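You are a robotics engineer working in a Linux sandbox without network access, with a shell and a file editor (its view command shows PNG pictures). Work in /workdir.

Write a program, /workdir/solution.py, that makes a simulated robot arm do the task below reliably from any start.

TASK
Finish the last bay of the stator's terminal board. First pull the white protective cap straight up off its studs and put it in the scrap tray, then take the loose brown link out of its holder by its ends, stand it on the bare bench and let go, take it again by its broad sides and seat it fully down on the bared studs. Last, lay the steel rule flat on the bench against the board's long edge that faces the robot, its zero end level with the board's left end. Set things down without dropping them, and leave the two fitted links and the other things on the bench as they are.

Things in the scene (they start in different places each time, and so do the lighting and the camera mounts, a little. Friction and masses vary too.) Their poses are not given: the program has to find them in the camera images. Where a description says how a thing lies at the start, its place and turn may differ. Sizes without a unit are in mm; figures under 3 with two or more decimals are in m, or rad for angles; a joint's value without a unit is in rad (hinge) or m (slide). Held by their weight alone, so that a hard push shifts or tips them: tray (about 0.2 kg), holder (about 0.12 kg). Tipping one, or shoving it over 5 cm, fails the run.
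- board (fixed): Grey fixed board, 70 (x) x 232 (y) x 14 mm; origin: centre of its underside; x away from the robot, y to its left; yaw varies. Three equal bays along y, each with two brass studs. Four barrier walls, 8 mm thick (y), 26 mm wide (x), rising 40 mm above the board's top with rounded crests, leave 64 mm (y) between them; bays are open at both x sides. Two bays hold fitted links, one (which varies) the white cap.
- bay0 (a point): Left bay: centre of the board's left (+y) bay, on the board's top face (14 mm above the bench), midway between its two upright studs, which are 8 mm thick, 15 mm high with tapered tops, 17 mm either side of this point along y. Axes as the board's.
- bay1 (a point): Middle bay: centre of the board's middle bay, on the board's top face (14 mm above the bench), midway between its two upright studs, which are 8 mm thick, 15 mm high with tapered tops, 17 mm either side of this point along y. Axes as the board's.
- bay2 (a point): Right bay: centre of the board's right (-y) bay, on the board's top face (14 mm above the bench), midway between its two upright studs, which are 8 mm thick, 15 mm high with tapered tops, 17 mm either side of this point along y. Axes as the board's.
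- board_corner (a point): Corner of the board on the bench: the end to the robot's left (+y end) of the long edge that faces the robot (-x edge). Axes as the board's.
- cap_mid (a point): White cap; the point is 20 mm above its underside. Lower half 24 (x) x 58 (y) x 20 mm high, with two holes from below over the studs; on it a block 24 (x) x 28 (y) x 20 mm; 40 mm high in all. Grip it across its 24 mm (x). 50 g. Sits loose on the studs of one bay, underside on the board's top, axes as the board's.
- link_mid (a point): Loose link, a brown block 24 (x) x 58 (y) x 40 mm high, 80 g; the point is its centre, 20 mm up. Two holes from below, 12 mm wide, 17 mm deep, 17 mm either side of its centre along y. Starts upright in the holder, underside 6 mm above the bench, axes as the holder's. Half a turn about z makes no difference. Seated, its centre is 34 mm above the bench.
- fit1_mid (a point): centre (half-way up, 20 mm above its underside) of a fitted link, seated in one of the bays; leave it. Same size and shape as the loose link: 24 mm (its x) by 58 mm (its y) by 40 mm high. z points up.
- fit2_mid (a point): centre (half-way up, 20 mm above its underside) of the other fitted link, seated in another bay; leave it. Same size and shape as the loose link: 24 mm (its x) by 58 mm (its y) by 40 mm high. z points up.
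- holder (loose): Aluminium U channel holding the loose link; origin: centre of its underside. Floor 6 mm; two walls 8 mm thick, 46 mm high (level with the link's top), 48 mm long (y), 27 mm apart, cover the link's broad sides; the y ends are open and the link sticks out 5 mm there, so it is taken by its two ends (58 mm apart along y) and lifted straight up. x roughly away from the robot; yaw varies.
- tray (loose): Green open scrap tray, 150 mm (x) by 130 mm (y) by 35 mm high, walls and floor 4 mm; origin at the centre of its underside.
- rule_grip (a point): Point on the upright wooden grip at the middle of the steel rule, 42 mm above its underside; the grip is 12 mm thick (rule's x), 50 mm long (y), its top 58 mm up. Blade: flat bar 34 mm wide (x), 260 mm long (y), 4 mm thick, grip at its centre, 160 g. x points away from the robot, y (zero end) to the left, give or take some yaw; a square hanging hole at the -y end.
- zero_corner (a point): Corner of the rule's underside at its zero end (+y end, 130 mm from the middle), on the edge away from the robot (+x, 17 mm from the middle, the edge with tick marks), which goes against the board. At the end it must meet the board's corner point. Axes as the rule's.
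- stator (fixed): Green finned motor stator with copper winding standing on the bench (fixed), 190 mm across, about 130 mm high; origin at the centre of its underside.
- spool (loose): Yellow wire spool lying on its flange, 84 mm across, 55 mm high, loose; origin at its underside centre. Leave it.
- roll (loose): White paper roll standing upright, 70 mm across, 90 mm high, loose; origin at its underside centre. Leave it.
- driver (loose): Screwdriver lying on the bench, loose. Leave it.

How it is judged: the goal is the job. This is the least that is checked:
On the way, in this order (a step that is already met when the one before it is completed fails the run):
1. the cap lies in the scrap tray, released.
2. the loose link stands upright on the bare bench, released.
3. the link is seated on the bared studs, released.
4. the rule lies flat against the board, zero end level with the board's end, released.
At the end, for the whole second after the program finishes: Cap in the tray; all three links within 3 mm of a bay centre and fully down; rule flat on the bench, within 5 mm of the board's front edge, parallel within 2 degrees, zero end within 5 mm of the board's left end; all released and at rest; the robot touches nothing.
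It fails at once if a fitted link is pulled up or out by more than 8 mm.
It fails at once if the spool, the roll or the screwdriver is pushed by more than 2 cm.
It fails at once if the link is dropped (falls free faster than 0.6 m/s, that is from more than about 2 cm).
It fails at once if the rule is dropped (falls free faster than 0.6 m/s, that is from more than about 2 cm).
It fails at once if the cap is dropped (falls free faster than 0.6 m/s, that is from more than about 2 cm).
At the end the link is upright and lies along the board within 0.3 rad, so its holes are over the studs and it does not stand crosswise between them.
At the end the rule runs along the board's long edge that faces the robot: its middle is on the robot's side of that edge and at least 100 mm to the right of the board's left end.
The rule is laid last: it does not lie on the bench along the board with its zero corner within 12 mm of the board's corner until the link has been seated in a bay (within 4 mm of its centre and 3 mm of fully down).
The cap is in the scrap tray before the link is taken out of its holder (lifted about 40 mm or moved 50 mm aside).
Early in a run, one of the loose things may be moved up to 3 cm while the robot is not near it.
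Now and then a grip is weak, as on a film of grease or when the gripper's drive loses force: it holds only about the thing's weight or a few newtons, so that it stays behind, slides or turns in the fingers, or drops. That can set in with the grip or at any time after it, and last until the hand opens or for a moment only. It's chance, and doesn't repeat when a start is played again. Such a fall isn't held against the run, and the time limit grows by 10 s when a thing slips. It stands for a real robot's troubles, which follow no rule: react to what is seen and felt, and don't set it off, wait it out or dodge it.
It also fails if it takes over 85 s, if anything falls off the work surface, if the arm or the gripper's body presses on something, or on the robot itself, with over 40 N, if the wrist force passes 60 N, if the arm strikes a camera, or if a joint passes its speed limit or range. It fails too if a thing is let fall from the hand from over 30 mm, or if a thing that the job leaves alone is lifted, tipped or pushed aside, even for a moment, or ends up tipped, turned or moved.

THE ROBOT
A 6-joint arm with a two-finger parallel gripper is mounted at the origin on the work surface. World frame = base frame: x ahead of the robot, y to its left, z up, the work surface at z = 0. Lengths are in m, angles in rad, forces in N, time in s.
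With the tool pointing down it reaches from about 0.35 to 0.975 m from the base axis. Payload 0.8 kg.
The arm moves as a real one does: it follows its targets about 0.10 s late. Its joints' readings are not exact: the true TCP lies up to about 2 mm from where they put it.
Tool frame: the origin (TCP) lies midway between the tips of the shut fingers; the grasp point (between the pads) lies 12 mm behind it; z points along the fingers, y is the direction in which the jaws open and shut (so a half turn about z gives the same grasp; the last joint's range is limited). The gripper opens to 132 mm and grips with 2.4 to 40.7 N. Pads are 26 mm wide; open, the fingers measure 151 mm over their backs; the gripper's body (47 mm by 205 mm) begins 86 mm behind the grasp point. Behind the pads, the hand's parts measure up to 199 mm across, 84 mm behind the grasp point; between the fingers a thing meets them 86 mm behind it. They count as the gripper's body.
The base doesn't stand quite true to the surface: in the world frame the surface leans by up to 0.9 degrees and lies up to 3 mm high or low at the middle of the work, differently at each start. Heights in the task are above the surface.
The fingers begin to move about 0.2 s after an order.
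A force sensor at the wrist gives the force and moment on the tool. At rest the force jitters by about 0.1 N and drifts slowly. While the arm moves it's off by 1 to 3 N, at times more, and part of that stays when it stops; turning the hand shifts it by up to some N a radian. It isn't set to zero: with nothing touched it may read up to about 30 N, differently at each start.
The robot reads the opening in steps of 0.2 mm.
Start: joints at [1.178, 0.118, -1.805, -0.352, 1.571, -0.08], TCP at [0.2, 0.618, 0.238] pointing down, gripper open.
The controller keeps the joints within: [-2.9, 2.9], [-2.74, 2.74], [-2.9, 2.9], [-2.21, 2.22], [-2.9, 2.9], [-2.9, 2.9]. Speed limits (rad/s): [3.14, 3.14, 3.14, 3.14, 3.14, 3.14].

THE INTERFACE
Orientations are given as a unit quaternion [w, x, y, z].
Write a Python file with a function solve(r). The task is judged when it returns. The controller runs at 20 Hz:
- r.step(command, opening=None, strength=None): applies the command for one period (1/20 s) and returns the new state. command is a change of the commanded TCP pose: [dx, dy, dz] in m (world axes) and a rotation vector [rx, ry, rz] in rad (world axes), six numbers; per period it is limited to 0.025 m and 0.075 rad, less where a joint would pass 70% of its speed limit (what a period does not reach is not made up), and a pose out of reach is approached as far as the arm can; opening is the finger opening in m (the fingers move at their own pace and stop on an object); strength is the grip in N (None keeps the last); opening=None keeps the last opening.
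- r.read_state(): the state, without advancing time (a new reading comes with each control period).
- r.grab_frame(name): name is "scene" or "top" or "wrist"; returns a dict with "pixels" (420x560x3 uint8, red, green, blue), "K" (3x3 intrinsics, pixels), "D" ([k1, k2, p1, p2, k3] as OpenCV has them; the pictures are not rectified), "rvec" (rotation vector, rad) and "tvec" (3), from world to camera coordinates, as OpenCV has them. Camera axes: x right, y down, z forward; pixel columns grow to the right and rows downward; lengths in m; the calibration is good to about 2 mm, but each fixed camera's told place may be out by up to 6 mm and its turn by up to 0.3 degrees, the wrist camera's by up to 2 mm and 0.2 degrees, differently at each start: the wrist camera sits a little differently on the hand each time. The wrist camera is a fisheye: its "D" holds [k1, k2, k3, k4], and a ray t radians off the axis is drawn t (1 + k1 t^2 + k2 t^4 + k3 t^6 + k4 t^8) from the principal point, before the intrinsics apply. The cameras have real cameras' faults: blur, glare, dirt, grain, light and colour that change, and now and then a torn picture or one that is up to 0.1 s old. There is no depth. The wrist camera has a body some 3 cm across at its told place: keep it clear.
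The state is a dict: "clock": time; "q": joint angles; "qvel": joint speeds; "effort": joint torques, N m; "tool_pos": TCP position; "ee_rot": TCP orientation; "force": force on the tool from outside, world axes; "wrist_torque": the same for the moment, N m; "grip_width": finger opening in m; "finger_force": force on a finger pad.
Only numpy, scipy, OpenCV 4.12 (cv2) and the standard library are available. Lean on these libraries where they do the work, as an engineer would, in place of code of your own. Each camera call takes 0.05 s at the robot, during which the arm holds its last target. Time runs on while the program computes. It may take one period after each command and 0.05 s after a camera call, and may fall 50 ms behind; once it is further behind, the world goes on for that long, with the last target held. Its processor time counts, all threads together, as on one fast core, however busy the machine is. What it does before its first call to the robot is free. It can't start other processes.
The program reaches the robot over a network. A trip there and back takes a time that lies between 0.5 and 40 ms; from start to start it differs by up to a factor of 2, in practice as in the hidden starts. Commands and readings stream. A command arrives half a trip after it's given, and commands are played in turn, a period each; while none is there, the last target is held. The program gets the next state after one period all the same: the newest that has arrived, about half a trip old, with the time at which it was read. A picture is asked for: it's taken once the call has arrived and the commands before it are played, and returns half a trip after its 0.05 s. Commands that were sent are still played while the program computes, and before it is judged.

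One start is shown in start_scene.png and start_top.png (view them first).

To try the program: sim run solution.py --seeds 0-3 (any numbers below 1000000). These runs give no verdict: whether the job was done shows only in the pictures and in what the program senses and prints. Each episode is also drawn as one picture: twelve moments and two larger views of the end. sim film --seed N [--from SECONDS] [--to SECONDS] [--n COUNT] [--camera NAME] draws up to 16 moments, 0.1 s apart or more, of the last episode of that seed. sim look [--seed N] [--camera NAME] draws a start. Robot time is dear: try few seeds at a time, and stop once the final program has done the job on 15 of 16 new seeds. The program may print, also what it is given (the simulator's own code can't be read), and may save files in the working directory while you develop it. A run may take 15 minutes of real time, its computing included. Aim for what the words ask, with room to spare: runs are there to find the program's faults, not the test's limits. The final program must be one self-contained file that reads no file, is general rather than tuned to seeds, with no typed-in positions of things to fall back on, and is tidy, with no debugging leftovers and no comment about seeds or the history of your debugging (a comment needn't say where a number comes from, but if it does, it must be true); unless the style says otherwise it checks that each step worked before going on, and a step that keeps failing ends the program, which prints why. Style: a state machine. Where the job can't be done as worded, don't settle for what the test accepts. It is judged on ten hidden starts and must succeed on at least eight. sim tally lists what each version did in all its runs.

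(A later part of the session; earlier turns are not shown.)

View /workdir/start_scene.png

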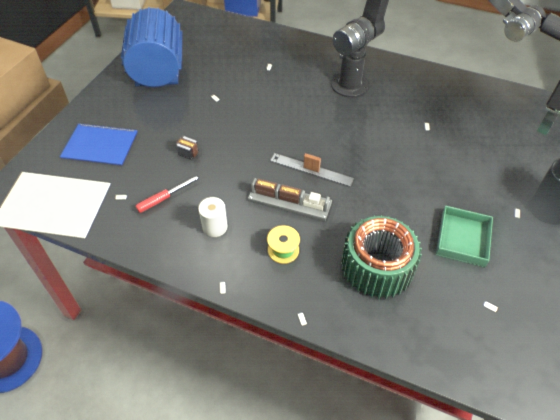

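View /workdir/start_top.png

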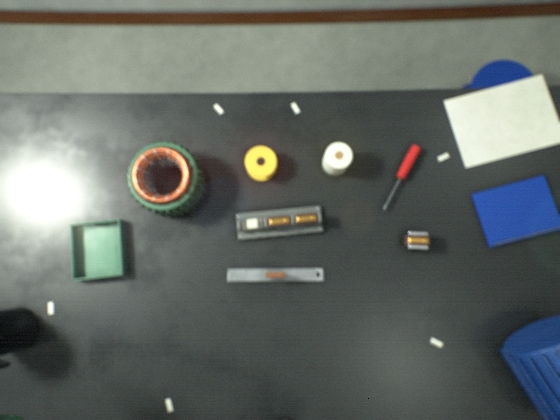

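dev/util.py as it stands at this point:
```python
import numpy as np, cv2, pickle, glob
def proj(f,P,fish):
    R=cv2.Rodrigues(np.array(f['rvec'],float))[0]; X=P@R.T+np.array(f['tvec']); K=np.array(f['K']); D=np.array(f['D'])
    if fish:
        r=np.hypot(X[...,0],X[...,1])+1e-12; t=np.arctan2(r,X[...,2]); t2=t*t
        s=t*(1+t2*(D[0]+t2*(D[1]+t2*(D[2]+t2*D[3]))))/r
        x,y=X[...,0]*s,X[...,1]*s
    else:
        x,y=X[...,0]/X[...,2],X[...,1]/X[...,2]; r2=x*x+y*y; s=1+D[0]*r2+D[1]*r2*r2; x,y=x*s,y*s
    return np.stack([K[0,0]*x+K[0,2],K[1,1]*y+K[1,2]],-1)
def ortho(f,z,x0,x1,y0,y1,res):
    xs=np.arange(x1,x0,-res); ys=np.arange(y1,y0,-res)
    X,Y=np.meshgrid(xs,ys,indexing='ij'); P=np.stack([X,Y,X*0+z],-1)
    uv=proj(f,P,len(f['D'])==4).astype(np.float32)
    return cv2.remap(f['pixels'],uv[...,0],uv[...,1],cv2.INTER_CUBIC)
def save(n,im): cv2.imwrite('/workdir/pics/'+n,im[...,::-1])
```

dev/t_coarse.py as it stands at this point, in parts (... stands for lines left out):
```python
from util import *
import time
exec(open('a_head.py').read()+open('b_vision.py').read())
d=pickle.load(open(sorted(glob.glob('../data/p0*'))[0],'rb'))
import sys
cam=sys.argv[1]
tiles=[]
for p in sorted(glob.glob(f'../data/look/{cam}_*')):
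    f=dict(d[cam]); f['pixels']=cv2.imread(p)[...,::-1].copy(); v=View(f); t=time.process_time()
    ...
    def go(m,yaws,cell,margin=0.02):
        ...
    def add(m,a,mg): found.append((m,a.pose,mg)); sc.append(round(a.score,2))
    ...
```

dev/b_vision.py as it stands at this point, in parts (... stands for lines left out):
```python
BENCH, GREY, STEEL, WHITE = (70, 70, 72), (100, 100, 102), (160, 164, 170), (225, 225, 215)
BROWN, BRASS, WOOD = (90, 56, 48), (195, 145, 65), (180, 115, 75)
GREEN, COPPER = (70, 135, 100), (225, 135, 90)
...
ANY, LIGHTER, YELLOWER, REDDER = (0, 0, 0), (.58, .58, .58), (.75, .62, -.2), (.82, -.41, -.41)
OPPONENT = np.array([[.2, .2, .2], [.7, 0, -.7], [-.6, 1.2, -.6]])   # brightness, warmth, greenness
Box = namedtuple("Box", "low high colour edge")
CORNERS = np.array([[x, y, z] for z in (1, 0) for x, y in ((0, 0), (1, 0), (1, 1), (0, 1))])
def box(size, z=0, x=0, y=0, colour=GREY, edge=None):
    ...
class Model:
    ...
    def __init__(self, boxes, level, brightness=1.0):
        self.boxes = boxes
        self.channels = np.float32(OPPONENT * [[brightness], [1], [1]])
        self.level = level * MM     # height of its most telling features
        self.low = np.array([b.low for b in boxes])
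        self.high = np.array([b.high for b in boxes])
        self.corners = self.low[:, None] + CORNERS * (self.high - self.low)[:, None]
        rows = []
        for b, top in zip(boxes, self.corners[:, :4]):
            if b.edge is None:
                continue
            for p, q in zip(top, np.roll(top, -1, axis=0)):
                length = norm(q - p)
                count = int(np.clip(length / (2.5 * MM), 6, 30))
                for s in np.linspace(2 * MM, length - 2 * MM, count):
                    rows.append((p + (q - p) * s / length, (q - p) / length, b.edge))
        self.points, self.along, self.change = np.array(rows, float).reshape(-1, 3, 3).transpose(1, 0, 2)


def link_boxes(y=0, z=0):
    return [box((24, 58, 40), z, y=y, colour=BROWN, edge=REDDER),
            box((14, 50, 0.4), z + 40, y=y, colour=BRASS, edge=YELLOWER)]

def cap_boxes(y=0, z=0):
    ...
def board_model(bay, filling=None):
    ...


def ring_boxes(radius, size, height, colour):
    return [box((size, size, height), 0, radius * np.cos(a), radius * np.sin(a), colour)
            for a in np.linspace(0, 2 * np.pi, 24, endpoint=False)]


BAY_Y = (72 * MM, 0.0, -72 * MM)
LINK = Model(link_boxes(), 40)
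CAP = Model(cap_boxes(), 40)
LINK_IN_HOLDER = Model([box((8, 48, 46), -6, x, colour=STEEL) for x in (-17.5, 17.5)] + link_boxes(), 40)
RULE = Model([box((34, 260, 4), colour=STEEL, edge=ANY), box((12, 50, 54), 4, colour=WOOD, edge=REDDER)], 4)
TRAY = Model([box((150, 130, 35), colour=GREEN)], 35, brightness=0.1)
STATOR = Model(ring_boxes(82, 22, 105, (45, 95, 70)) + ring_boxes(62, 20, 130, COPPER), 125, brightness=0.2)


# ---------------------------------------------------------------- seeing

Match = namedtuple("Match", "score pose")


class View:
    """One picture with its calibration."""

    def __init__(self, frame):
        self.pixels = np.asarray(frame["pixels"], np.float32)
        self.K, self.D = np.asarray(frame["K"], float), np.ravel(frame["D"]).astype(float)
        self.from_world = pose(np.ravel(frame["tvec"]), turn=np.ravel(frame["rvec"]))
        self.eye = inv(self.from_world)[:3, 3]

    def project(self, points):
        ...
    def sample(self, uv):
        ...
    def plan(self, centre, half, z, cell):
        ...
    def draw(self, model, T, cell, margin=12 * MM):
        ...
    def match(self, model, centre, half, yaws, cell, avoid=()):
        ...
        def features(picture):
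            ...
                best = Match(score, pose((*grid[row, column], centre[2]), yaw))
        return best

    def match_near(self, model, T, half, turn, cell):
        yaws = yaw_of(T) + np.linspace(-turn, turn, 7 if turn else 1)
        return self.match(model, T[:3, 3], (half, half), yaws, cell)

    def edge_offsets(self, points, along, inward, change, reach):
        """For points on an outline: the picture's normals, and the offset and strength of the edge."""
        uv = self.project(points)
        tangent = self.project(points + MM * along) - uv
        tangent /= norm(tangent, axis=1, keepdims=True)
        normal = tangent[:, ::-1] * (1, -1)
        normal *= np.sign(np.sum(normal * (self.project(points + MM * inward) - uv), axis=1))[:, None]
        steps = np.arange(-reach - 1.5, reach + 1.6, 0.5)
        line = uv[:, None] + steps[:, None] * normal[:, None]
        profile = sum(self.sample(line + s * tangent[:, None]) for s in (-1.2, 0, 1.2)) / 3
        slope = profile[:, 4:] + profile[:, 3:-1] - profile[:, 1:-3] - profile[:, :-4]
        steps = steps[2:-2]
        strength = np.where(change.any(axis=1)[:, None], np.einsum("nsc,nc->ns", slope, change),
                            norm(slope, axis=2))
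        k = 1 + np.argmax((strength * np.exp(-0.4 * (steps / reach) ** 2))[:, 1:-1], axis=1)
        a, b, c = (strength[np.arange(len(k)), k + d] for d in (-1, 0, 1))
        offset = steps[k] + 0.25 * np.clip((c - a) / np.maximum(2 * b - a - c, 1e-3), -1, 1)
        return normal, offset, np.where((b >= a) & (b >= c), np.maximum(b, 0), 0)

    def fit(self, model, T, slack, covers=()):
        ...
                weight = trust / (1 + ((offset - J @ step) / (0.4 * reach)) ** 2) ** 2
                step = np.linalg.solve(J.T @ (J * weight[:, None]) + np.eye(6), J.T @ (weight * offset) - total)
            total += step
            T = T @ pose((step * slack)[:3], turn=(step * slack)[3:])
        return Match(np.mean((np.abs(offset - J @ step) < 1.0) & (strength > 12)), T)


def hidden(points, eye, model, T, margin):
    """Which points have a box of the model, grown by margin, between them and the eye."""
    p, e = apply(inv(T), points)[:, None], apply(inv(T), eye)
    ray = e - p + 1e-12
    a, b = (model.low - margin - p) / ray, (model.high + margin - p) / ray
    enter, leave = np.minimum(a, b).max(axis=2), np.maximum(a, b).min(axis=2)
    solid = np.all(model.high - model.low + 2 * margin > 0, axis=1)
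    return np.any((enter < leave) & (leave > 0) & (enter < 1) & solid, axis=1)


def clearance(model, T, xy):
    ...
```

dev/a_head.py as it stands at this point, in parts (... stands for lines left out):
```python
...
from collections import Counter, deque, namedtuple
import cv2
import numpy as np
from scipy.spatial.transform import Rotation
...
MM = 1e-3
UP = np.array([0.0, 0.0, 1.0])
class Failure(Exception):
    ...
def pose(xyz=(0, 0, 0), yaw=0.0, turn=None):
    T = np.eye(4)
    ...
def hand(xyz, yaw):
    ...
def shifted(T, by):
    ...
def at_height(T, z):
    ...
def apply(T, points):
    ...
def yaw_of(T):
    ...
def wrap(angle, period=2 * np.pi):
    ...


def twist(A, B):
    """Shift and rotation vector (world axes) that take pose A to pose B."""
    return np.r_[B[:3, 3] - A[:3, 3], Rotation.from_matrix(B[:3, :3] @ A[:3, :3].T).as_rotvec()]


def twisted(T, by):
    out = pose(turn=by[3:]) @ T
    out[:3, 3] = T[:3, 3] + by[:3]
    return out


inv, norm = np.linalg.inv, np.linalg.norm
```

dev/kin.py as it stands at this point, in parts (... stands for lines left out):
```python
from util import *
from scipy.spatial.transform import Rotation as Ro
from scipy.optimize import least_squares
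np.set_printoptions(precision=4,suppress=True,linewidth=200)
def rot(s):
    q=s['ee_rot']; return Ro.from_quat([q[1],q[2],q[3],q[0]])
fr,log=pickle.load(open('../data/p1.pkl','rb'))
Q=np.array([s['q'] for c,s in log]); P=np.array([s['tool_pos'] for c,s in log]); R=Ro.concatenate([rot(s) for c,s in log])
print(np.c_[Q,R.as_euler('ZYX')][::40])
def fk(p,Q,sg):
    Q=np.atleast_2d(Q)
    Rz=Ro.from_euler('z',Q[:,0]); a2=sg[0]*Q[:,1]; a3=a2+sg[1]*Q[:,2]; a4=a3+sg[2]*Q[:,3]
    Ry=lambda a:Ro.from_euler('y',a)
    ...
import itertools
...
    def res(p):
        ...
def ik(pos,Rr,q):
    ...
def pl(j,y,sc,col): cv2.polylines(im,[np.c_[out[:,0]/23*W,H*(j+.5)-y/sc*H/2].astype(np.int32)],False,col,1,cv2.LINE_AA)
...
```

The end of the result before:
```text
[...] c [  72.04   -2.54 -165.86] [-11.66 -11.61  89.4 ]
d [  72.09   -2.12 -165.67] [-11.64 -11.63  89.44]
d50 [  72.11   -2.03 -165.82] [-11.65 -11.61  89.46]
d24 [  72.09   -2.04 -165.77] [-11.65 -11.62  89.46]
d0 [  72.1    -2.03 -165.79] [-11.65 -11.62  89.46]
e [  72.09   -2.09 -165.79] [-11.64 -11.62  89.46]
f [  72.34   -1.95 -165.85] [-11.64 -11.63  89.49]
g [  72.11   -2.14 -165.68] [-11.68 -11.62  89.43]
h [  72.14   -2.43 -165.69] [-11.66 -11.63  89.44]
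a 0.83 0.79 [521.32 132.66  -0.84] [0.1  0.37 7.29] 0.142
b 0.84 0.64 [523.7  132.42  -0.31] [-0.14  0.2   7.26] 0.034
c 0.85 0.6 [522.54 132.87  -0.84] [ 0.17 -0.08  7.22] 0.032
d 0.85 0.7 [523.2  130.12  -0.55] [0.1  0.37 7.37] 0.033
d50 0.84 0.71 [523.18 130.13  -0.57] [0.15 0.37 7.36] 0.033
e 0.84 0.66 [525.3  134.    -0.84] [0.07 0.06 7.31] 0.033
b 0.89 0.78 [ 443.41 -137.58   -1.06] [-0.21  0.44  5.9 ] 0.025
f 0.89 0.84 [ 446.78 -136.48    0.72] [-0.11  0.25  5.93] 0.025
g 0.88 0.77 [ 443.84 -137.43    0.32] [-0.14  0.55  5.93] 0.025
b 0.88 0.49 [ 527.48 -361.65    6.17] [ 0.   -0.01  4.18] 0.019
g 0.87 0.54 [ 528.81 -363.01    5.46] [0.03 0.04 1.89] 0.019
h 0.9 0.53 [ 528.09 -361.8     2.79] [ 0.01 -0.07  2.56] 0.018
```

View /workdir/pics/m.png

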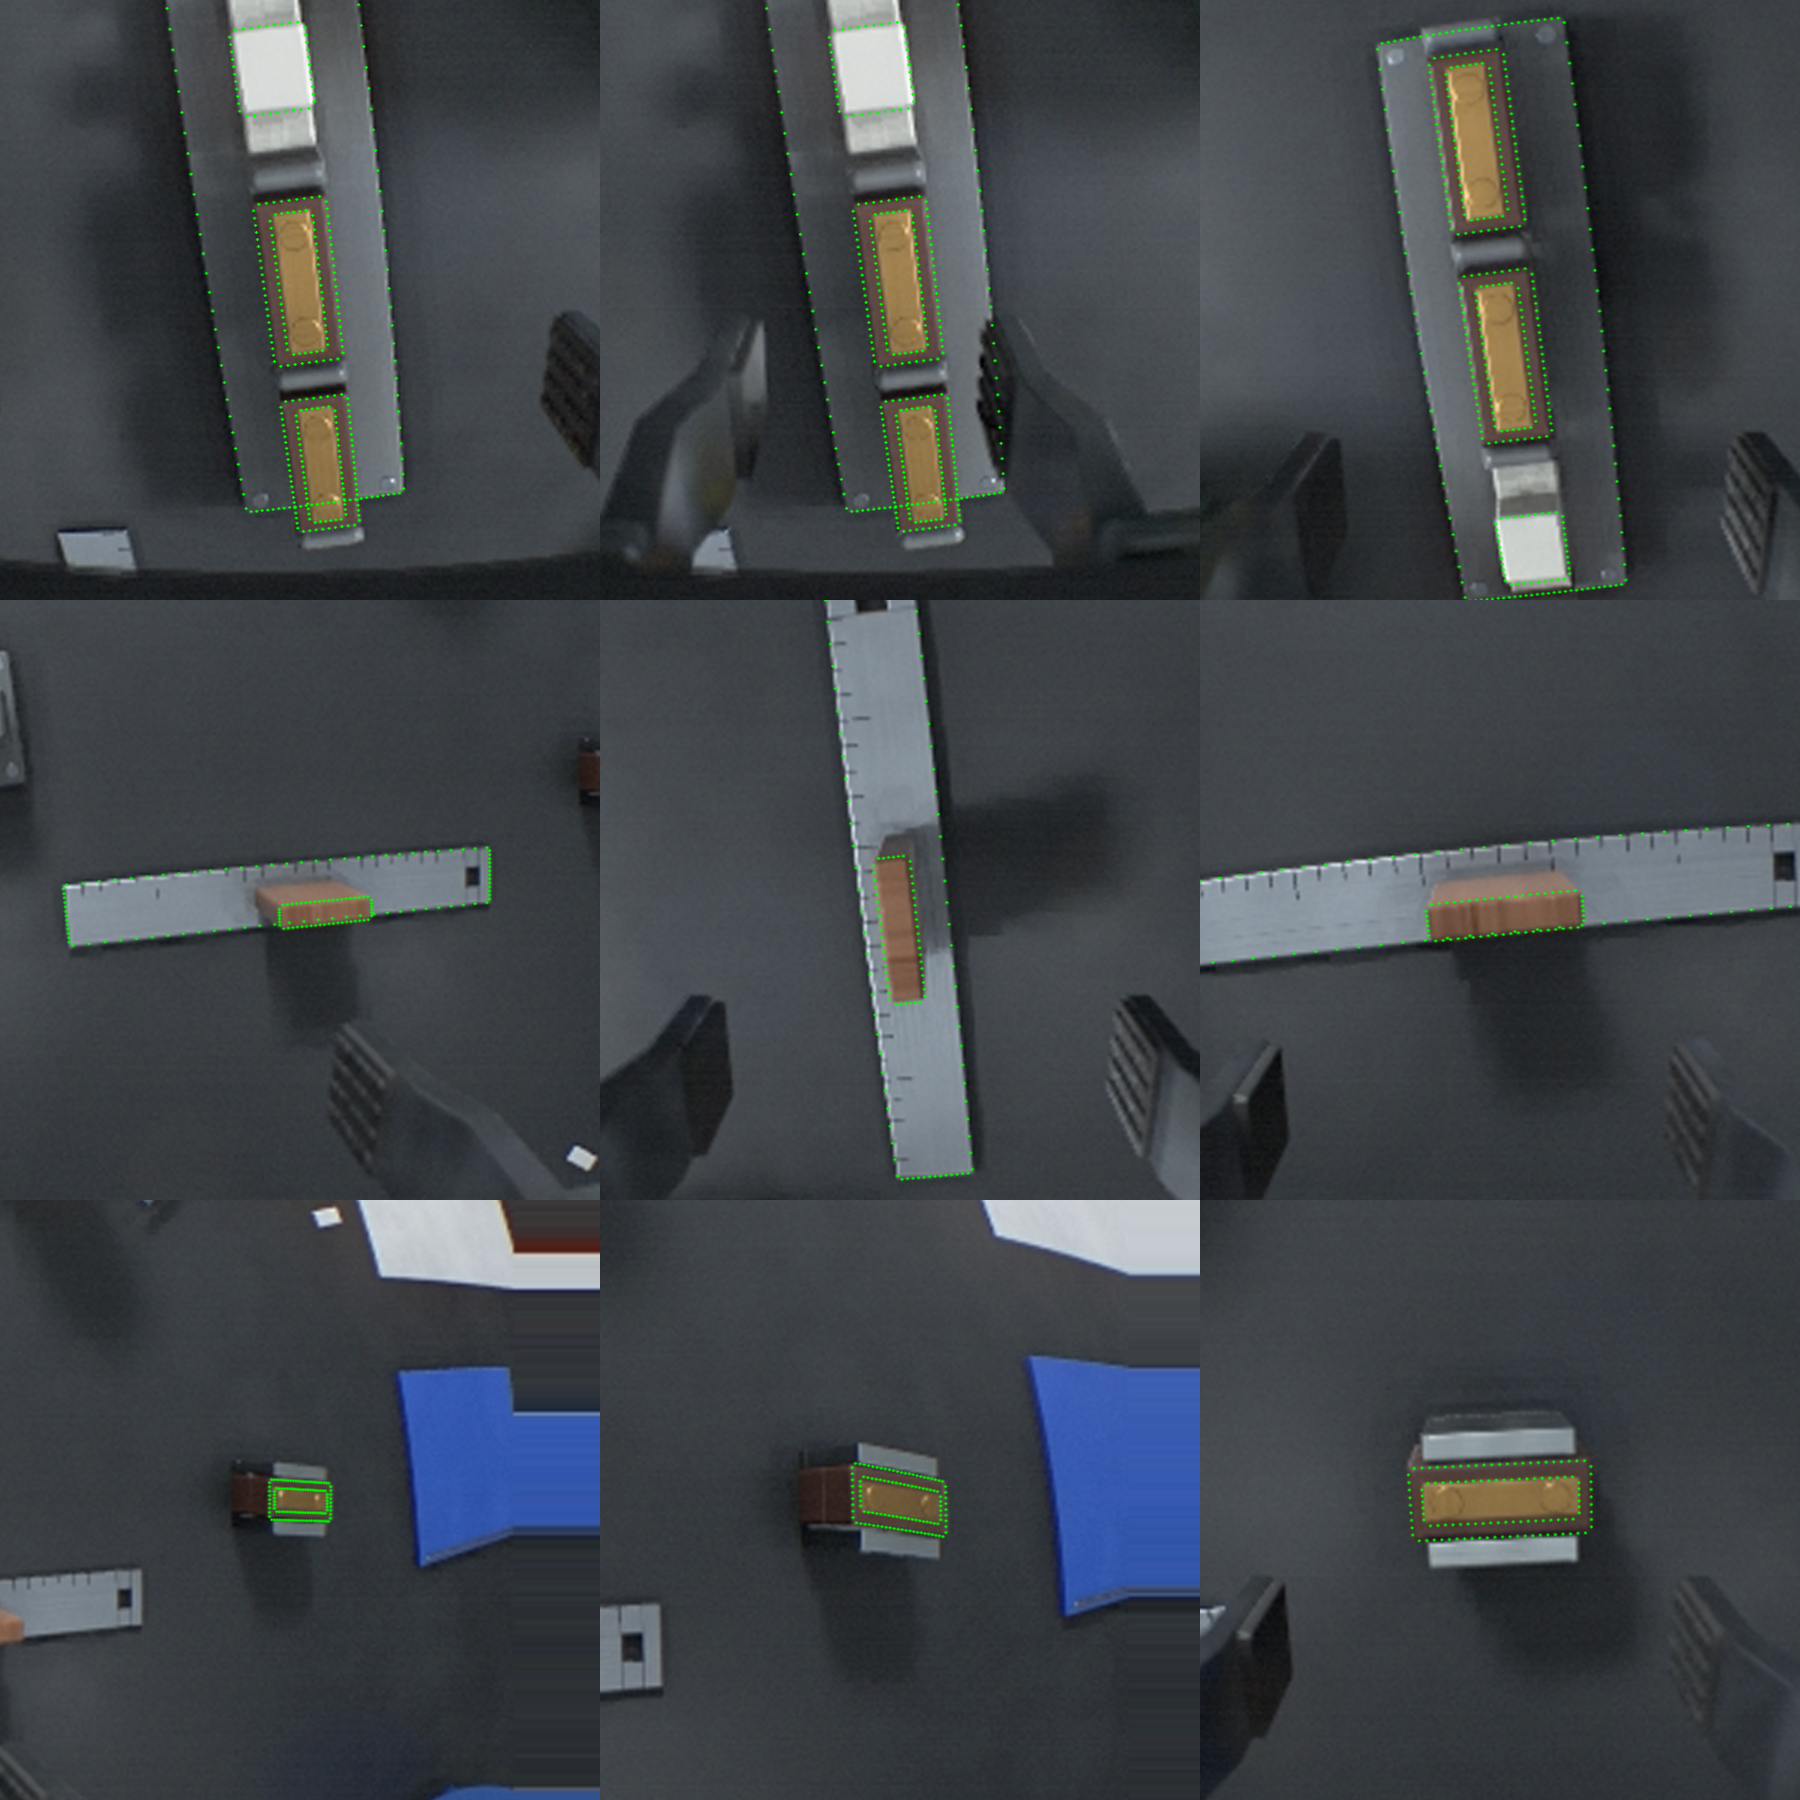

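```bash
cd /workdir/dev; python3 - <<'E'
s=open('b_vision.py').read()
i=s.index('    def edge_offsets'); j=s.index('def hidden(')
s=s[:i]+'''    def visible(self, model, T):
        """Which of the model's edge points are in the picture and not hidden."""
        points = apply(T, model.points)
        uv = self.project(points)
        seen = np.all((uv > 6) & (uv < np.array(self.pixels.shape[1::-1]) - 6), axis=1)
        seen &= ~hidden(points, self.eye, model, T, -0.3 * MM)
        for cover, where in self.covers:
            seen &= ~hidden(points, self.eye, cover, where, 1.5 * MM)
        return seen

    def edges(self, model, T, seen, reach):
        """Search across the outline: per point, pixels moved per freedom, offset and strength found."""
        points, along, change = model.points[seen], model.along[seen], model.change[seen]
        uv = self.project(apply(T, points))
        tangent = self.project(apply(T, points + MM * along)) - uv
        tangent /= norm(tangent, axis=1, keepdims=True)
        inward = self.project(apply(T, points + MM * np.cross(UP, along))) - uv
        normal = tangent[:, ::-1] * (1, -1)
        normal *= np.sign(np.sum(normal * inward, axis=1))[:, None]
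        steps = np.arange(-reach - 1.5, reach + 1.6, 0.5)
        line = uv[:, None] + steps[:, None] * normal[:, None]
        profile = sum(self.sample(line + s * tangent[:, None]) for s in (-1.2, 0, 1.2)) / 3
        slope = profile[:, 4:] + profile[:, 3:-1] - profile[:, 1:-3] - profile[:, :-4]
        steps = steps[2:-2]
        strength = np.where(change.any(axis=1)[:, None], np.einsum("nsc,nc->ns", slope, change),
                            norm(slope, axis=2))
        k = 1 + np.argmax((strength * np.exp(-0.4 * (steps / reach) ** 2))[:, 1:-1], axis=1)
        a, b, c = (strength[np.arange(len(k)), k + d] for d in (-1, 0, 1))
        offset = steps[k] + 0.25 * np.clip((c - a) / np.maximum(2 * b - a - c, 1e-3), -1, 1)
        moved = [self.project(apply(T @ model.nudged(d), points)) - uv for d in np.eye(6) * 1e-4]
        return np.c_[np.sum(moved * normal, axis=2).T * 1e4, offset, np.maximum(b, 0) * ((b >= a) & (b >= c))]


def fit(views, model, T, slack):
    """Fit the model's edges to the pictures, starting at T.

    slack is how far each of the six freedoms (model axes) is expected to stray.
    The score is the share of the visible edge points that were found.
    """
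    parts = [(v, seen) for v in views if (seen := v.visible(model, T)).sum() >= 20]
    if not parts:
        return Match(0.0, T)
    total = np.zeros(6)
    for reach in (7, 5, 4, 3, 2, 2, 1.5):
        rows = np.vstack([v.edges(model, T, seen, reach) for v, seen in parts])
        J, offset, strength = rows[:, :6] * slack, rows[:, 6], rows[:, 7]
        step = np.zeros(6)
        for _ in range(4):
            weight = np.minimum(strength / 50, 1) / (1 + ((offset - J @ step) / (0.4 * reach)) ** 2) ** 2
            step = np.linalg.solve(J.T @ (J * weight[:, None]) + np.eye(6), J.T @ (weight * offset) - total)
        total += step
        T = T @ model.nudged(step * slack)
    return Match(np.mean((np.abs(offset - J @ step) < 1.0) & (strength > 12)), T)


def triangulate(views, poses, model):
    """Pose of a thing that two views place differently because its height was guessed."""
    points = [T[:3, 3] + model.level * UP for T in poses]
    rays = [p - v.eye for p, v in zip(points, views)]
    t = np.linalg.lstsq(np.c_[rays[0], -rays[1]], points[1] - points[0], rcond=None)[0]
    return shifted(poses[0], t[0] * rays[0])


'''+s[j:]
s=s.replace('''    def __init__(self, frame):
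''','''    def __init__(self, frame, covers=()):
        self.covers = list(covers)      # (model, pose) of what may hide things
''')
s=s.replace('''.transpose(1, 0, 2)

''','''.transpose(1, 0, 2)

    def nudged(self, by):
        """A small shift and turn, in the model's axes and about its telling features."""
        return pose(by[:3] + self.level * UP, turn=by[3:]) @ pose(-self.level * UP)

''')
s=s.replace('''BAY_Y = (72''','''def hand_model(width):
    """Fingers and gripper body in the tool frame, as they block the wrist camera's view."""
    half = width / 2 / MM
    return Model([box((42, 205, 60), -158)]
                 + [box((26, 9, 35), -35, y=s * (half + 6.5)) for s in (-1, 1)]
                 + [box((30, 28, 63), -98, y=s * (half + 17)) for s in (-1, 1)], 0)


BAY_Y = (72''')
s=s.replace('''STATOR = Model''','''ROLL = Model(ring_boxes(24, 18, 90, WHITE), 90)
STATOR = Model''')
s+='''
def clutter(view, centre, half, cell):
    """Mask of the places on the bench where the picture shows anything but bare bench."""
    plan, grid = view.plan(centre, half, 0.0, cell)
    plan = cv2.transform(plan, OPPONENT)
    detail = norm(cv2.GaussianBlur(plan, (0, 0), 1.0) - cv2.GaussianBlur(plan, (0, 0), 3.0), axis=2)
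    return detail > max(4.0, 5 * np.median(detail)), grid

'''
open('b_vision.py','w').write(s)
s=open('a_head.py').read()
i=s.index('def twisted'); j=s.index('inv, norm')
s=s[:i]+s[j:]
open('a_head.py','w').write(s)
E
cat > c_arm.py <<'E'

# ---------------------------------------------------------------- the arm

PERIOD = 0.05
START_JOINTS = np.array([1.178, 0.118, -1.805, -0.352, 1.571, -0.08])
JOINT_AXES = np.array([[0, 0, 1], [0, 1, 0], [0, -1, 0], [0, 1, 0], [0, 0, -1], [1, 0, 0]], float)
JOINT_PLACES = np.array([[0, 0, 0], [0, .05181, .20725], [0, 0, .42546], [0, 0, .46417], [0, 0, .16211], [0, 0, 0]])
TOOL_PLACE = pose((.23134, 0, 0), turn=(0, np.pi / 2, 0)) @ pose(yaw=np.pi)
FRICTION_LAG = np.array([2.6, 2.5, 5.5, 0.0, 0.0, 0.0]) * 1e-3      # rad that a moving joint stays behind


class Lost(Exception):
    """The held thing has left the fingers."""


def kinematics(q):
    """Tool pose and Jacobian at joint angles q."""
    T, axes, places = np.eye(4), [], []
    for angle, axis, place in zip(q, JOINT_AXES, JOINT_PLACES):
        T = T @ pose(place, turn=angle * axis)
        axes.append(T[:3, :3] @ axis)
        places.append(T[:3, 3])
    T = T @ TOOL_PLACE
    return T, np.c_[np.cross(axes, T[:3, 3] - places), axes].T


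def coordinates(T):
    """Tool pose as position, yaw and the two tilts, the form in which paths are interpolated."""
    return np.r_[T[:3, 3], Rotation.from_matrix(T[:3, :3] * (1, -1, -1)).as_euler("ZYX")]


def from_coordinates(c):
    return pose(c[:3], turn=Rotation.from_euler("ZYX", c[3:]).as_rotvec()) @ hand((0, 0, 0), 0)


class Arm:
    """Straight-line moves with the joints' friction made up for, touching, and the gripper."""

    def __init__(self, robot):
        self.robot = robot
        self.goal = self.sent = kinematics(START_JOINTS)[0]
        self.goals = deque([self.goal] * 3, maxlen=3)
        self.trim = np.zeros(3)         # learnt correction to the commanded position
        self.opening = self.strength = None
        self.held_width = None
        self.states = deque([robot.read_state()] * 3, maxlen=3)

    @property
    def tool(self):
        s = self.states[-1]
        return pose(s["tool_pos"], turn=Rotation.from_quat(s["ee_rot"], scalar_first=True).as_rotvec())

    @property
    def width(self):
        return self.states[-1]["grip_width"]

    @property
    def force(self):
        return np.mean([s["force"] for s in self.states], axis=0)

    def step(self, goal=None):
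        """One period towards goal, or at rest."""
        offset = np.zeros(6)
        if goal is None:
            # At rest the robot's own controller works the error off, which uses up trim.
            self.trim -= (self.goal[:3, 3] - self.tool[:3, 3]) * PERIOD / 0.2
        else:
            motion = twist(self.goal, goal)
            heading = motion[:3] / (norm(motion[:3]) + 1e-6)
            error = self.goals[1][:3, 3] - self.tool[:3, 3]
            if norm(motion[:3]) < 0.15 * PERIOD:
                self.trim += (error - heading * (heading @ error)) * 3.5 * PERIOD
            J = kinematics(self.states[-1]["q"])[1]
            offset = J @ (FRICTION_LAG * np.tanh(np.linalg.solve(J, motion) / 1e-4))
            offset[:3] += self.trim
            self.goal = goal
        self.trim = np.clip(self.trim, -4 * MM, 4 * MM)
        target = pose(turn=offset[3:]) @ self.goal
        target[:3, 3] = self.goal[:3, 3] + offset[:3]
        command = np.round(twist(self.sent, target), 9)
        self.states.append(self.robot.step(command, self.opening, self.strength))
        self.sent = target
        self.goals.append(self.goal)
        if self.held_width and self.width < self.held_width - 5 * MM:
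            self.held_width = None
            raise Lost

    def path(self, T, speed):
        """Poses along a straight line to T, one per period, starting and ending gently."""
        a, b = coordinates(self.goal), coordinates(T)
        d = b - a
        swing = np.arctan2(b[1], b[0]) - np.arctan2(a[1], a[0])
        time = max(norm(d[:3]) / speed, norm(d[3:]) / 1.35, abs(d[3] - 1.4 * swing) / 1.9,
                   norm(d[4:]) / 0.8, np.sqrt(norm(d[:3]) / 1.2), PERIOD)
        ramp = int(np.clip(4 + norm(d[:3]) / time / 0.04 + norm(d[3:]) / time * 2, 4, 12))
        rates = np.convolve(np.ones(int(np.ceil(time / PERIOD))), np.hanning(ramp + 2)[1:-1])
        return (from_coordinates(a + d * s) for s in np.cumsum(rates) / rates.sum())

    def move(self, T, speed=0.4):
        for goal in self.path(T, speed):
            self.step(goal)

    def rise(self, z, speed=0.25):
        if self.goal[2, 3] < z:
            self.move(at_height(self.goal, z), speed)

    def settle(self, within=np.inf):
        """Wait until the tool stands still, and near its goal if that is asked for."""
        for count in range(24):
            self.step()
            drift = np.ptp([s["tool_pos"] for s in self.states], axis=0)
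            if count >= 2 and norm(drift) < 0.5 * MM and norm(twist(self.tool, self.goal)[:3]) < within:
                return

    def touch(self, direction, distance, limit=4.0, speed=0.03):
        """Advance until something pushes back with limit N, at most by distance.  True on contact."""
        zero = self.force
        for _ in range(int(distance / (speed * PERIOD)) + 1):
            self.step(shifted(self.goal, direction * speed * PERIOD))
            push = [(zero - s["force"]) @ direction for s in self.states]
            if min(push[-2:]) > limit or push[-1] > 2.5 * limit:
                self.goal = shifted(self.goal, direction * (direction @ twist(self.goal, self.tool)[:3]))
                self.step()
                return True
        return False

    def grip(self, strength):
        """Shut the fingers and wait until they have stopped."""
        self.opening, self.strength = 0.0, strength
        for count in range(40):
            self.step()
            if count >= 6 and np.ptp([s["grip_width"] for s in self.states]) < 0.3 * MM:
                return

    def release(self, opening):
        self.opening, self.held_width = opening, None
        for _ in range(30):
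            self.step()
            if abs(self.width - opening) < 4 * MM:
                return

    def picture(self, camera="wrist"):
        frame = self.robot.grab_frame(camera)
        return View(frame, [(hand_model(self.width), self.tool)] if camera == "wrist" else [])

E
cat > t_kin.py <<'E'
from util import *
exec(open('a_head.py').read()+open('b_vision.py').read()+open('c_arm.py').read())
np.set_printoptions(precision=4,suppress=True,linewidth=200)
fr,log=pickle.load(open('../data/p1.pkl','rb'))
for c,s in log[::100]:
    T=pose(s["tool_pos"], turn=Rotation.from_quat(s["ee_rot"], scalar_first=True).as_rotvec())
    print(twist(T,kinematics(s['q'])[0]),coordinates(T),np.abs(from_coordinates(coordinates(T))-T).max())
print(coordinates(kinematics(START_JOINTS)[0]))
E
python3 t_kin.py
```

```text
[ 0.2172 -0.0822  0.2321 -0.5956 -1.4607  0.0404] [0.1943 0.6159 0.2297 1.2636 0.0252 0.0056] 8.326672684688674e-16
[ 0.0412 -0.2278  0.2315 -1.545  -0.2894 -0.0099] [ 0.4916  0.1449  0.1435  0.0108 -0.0061  0.0017] 7.546047120499111e-17
[ 0.0387 -0.2278  0.2311 -1.5467 -0.2605  0.0022] [0.5148 0.139  0.1391 1.5677 0.0014 0.0012] 3.3306690738754696e-16
[ 0.039  -0.2279  0.2312 -1.5475 -0.2639  0.0006] [ 0.5153  0.1403  0.1401 -1.3888 -0.0005 -0.0004] 2.463307335887066e-16
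[-0.0917 -0.2134  0.2323 -1.4438  0.6392  0.0175] [ 0.422  -0.1291  0.135   0.0132  0.0083  0.0084] 4.440892098500626e-16
[ 0.4138  0.5298  0.4696  1.178   0.0802 -1.571 ]
```

```bash
cd /workdir/dev; python3 - <<'E'
s=open('c_arm.py').read()
s=s.replace("[0, 0, -1], [1, 0, 0]], float)","[0, 0, 1], [0, -1, 0]], float)")
s=s.replace("TOOL_PLACE = pose((.23134, 0, 0), turn=(0, np.pi / 2, 0)) @ pose(yaw=np.pi)","TOOL_PLACE = pose((0, -.23134, 0), turn=(0, -np.pi / 2, 0)) @ pose(turn=(np.pi / 2, 0, 0))")
open('c_arm.py','w').write(s)
E
python3 t_kin.py
cat > z_rec.py <<'E'

# ---- development recorder
import pickle, os, time, traceback
LOG={'steps':[],'frames':[],'fits':[],'notes':[]}
_solve=solve
_fit=fit
_R=[None]
def now(): return _R[0].read_state()['clock']
def fit(views,model,T,slack):
    m=_fit(views,model,T,slack)
    LOG['fits'].append(dict(t=now(),views=[v.idx for v in views],points=model.points,T0=T,T=m.pose,score=m.score,slack=slack,seen=[v.visible(model,m.pose) for v in views],boxes=[tuple(b) for b in model.boxes]))
    return m
_vi=View.__init__
def _init(self,frame,covers=()):
    _vi(self,frame,covers); self.idx=len(LOG['frames']); LOG['frames'].append(dict(frame,state=_R[0].read_state()))
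View.__init__=_init
_st=Arm.step
def _step(self,goal=None):
    try: _st(self,goal)
    finally: LOG['steps'].append((self.goal,self.sent,self.states[-1],self.trim.copy(),goal is not None))
Arm.step=_step
_touch=Arm.touch
def _t(self,d,dist,*a,**k):
    z=self.force; p=self.tool[:3,3]; n=len(LOG['steps']); ok=_touch(self,d,dist,*a,**k)
    print('    touch',ok,'moved %.1f of %.1f'%((self.tool[:3,3]-p)@d*1e3,dist*1e3),'peak %.1f'%max((z-s[2]['force'])@d for s in LOG['steps'][n:]),'z %.1f'%(self.tool[2,3]*1e3))
    return ok
Arm.touch=_t
def solve(r):
    np.set_printoptions(precision=2,suppress=True,linewidth=200)
    _R[0]=r
    try: _solve(r)
    except Exception: traceback.print_exc(file=__import__('sys').stdout)
    name='data/run_%d.pkl'%(time.time()*1000%1e9)
    print('END %.1f'%now(),name)
    pickle.dump(LOG,open(name,'wb'))
E
cat > p2.py <<'E'
def solve(r):
    arm=Arm(r); top=arm.picture('top'); arm.picture('scene'); C=np.array([.62,0,0]); H=(.3,.6)
    ru=top.match(RULE,C,H,np.linspace(-.36,.36,7),.005).pose
    b=top.match(board_model(2,cap_boxes),C,H,np.linspace(-.3,.3,5),.005,[(RULE,ru,.02)]).pose
    l=top.match(LINK_IN_HOLDER,C,H,np.linspace(-1.2,1.2,9),.004,[(RULE,ru,.02),(board_model(0),b,.02)]).pose
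    def over(T,yaw,z,back=.072): return hand((T[0,3]-back*np.cos(yaw),T[1,3]-back*np.sin(yaw),z),yaw)
    for T,yaw,back in ((b,np.pi/2,.072),(ru,np.pi/2,.072),(l,0,.072)):
        arm.move(over(T,yaw,.15)); arm.settle(); arm.picture(); arm.picture()
        arm.move(over(T,yaw,.085,0)); arm.settle(); arm.picture()
        if T is not ru: arm.rise(.15)
        else:
            arm.move(shifted(arm.goal,(-.06,0,0))); arm.settle(.001); arm.move(at_height(arm.goal,.035),.1); arm.grip(20); arm.rise(.09,.1); arm.settle(); arm.release(.06); arm.rise(.15)
E
cat a_head.py b_vision.py c_arm.py p2.py z_rec.py > run.py; cd ..; sim run dev/run.py --seeds 11; ls data
```

```text
[-0. -0.  0. -0. -0.  0.] [0.1943 0.6159 0.2297 1.2636 0.0252 0.0056] 8.326672684688674e-16
[ 0.  0.  0.  0. -0.  0.] [ 0.4916  0.1449  0.1435  0.0108 -0.0061  0.0017] 7.546047120499111e-17
[-0. -0.  0. -0. -0.  0.] [0.5148 0.139  0.1391 1.5677 0.0014 0.0012] 3.3306690738754696e-16
[ 0.  0.  0. -0. -0.  0.] [ 0.5153  0.1403  0.1401 -1.3888 -0.0005 -0.0004] 2.463307335887066e-16
[ 0.  0.  0. -0. -0.  0.] [ 0.422  -0.1291  0.135   0.0132  0.0083  0.0084] 4.440892098500626e-16
[0.2001 0.6183 0.2383 1.258  0.0002 0.0002]
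seed 11: ran (21.52 s, 0.15 s of it while the program computed)
  peaks (forces smoothed over 0.04 s; joint_speed as a share of its limit): {'wrist_N': 16.73, 'joint_speed': 0.37}
  printed:
    END 20.2 data/run_222805600.pkl
seed 11 drawn, picture: /workdir/pics/film_4_11.png
1 run
j.npy
kin.pkl
look
p0_22173449.pkl
p0_22174209.pkl
p1.pkl
run_222805600.pkl
```

```bash
cd /workdir/dev; cat > show.py <<'E'
from util import *
import sys
exec(open('a_head.py').read()+open('b_vision.py').read()+open('c_arm.py').read())
L=pickle.load(open(sys.argv[2] if '/' in sys.argv[2] else f'../data/run_{sys.argv[2]}.pkl','rb'))
def grid(t,n):
    while len(t)%n: t.append(t[0]*0)
    return np.vstack([np.hstack(t[i:i+n]) for i in range(0,len(t),n)])
def lab(im,s): cv2.putText(im,s,(4,14),0,.5,(0,255,255),1,cv2.LINE_AA); return im
if sys.argv[1]=='frames':
    idx=eval(sys.argv[3]) if len(sys.argv)>3 else range(len(L['frames']))
    save('m.png',grid([lab(L['frames'][i]['pixels'].copy(),'%d t=%.1f'%(i,L['frames'][i]['state']['clock'])) for i in idx],3 if len(idx)<13 else 4))
if sys.argv[1]=='fits':
    t=[]; t0,t1=(float(sys.argv[3]),float(sys.argv[4])) if len(sys.argv)>3 else (0,999)
    for k,F in enumerate(L['fits']):
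        if not t0<=F['t']<=t1: continue
        i=F['views'][-1]; v=View(L['frames'][i]); uv=v.project(apply(F['T'],F['points'])); u=uv[F['seen'][-1]] if F['seen'][-1].any() else uv
        S=float(np.clip(330/np.ptp(u,axis=0).max(),1,3)); c=(u.min(0)+u.max(0))/2
        im=cv2.resize(L['frames'][i]['pixels'],None,fx=S,fy=S,interpolation=cv2.INTER_CUBIC)
        for p in u[::2]: cv2.circle(im,tuple(np.round(((p+.5)*S-.5)*16).astype(int)),8,(0,255,0),-1,cv2.LINE_AA,4)
        t.append(lab(cv2.getRectSubPix(im,(360,400),tuple(c*S)),'%d f%d t=%.1f s=%.2f'%(k,i,F['t'],F['score'])))
    save('m.png',grid(t,5))
if sys.argv[1]=='track':
    S=L['steps']; t=np.array([s[2]['clock'] for s in S]); G=np.array([s[0][:3,3] for s in S]); P=np.array([s[2]['tool_pos'] for s in S]); Fo=np.array([s[2]['force'] for s in S]); Fo-=Fo[0]
    t0,t1=(float(sys.argv[3]),float(sys.argv[4])) if len(sys.argv)>3 else (0,t[-1])
    Gd=np.stack([np.interp(t-.085,t,G[:,j]) for j in range(3)],1); W,H=1700,180; im=np.full((H*6,W,3),255,np.uint8)
    def pl(j,y,sc,col): cv2.polylines(im,[np.c_[(t-t0)/(t1-t0)*W,H*(j+.5)-y/sc*H/2].astype(np.int32)],False,col,1,cv2.LINE_AA)
    for x in np.arange(np.ceil(t0),t1): X=int((x-t0)/(t1-t0)*W); cv2.line(im,(X,0),(X,H*6),(230,230,230)); cv2.putText(im,'%d'%x,(X,10),0,.35,(0,0,0))
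    for j in range(3):
        for l in (-.002,0,.002): pl(j,0*t+l,.008,(200,200,200))
        pl(j,P[:,j]-Gd[:,j],.008,(255,0,0)); pl(j,np.array([s[3][j] for s in S]),.008,(0,160,0)); pl(j,np.tanh(np.gradient(G[:,j],t)*5),1.2,(0,0,255))
        pl(4,Fo[:,j],15,[(255,0,0),(0,160,0),(0,0,255)][j])
    pl(3,P[:,2]-.1,.1,(0,0,0)); pl(5,np.array([s[2]['grip_width'] for s in S])-.05,.05,(0,0,0)); pl(5,np.array([s[2]['finger_force'] for s in S])-20,20,(255,0,0))
    save('m2.png',im)
E
python3 show.py frames 222805600; python3 show.py track 222805600
```

View /workdir/pics/m.png

View /workdir/pics/m2.png

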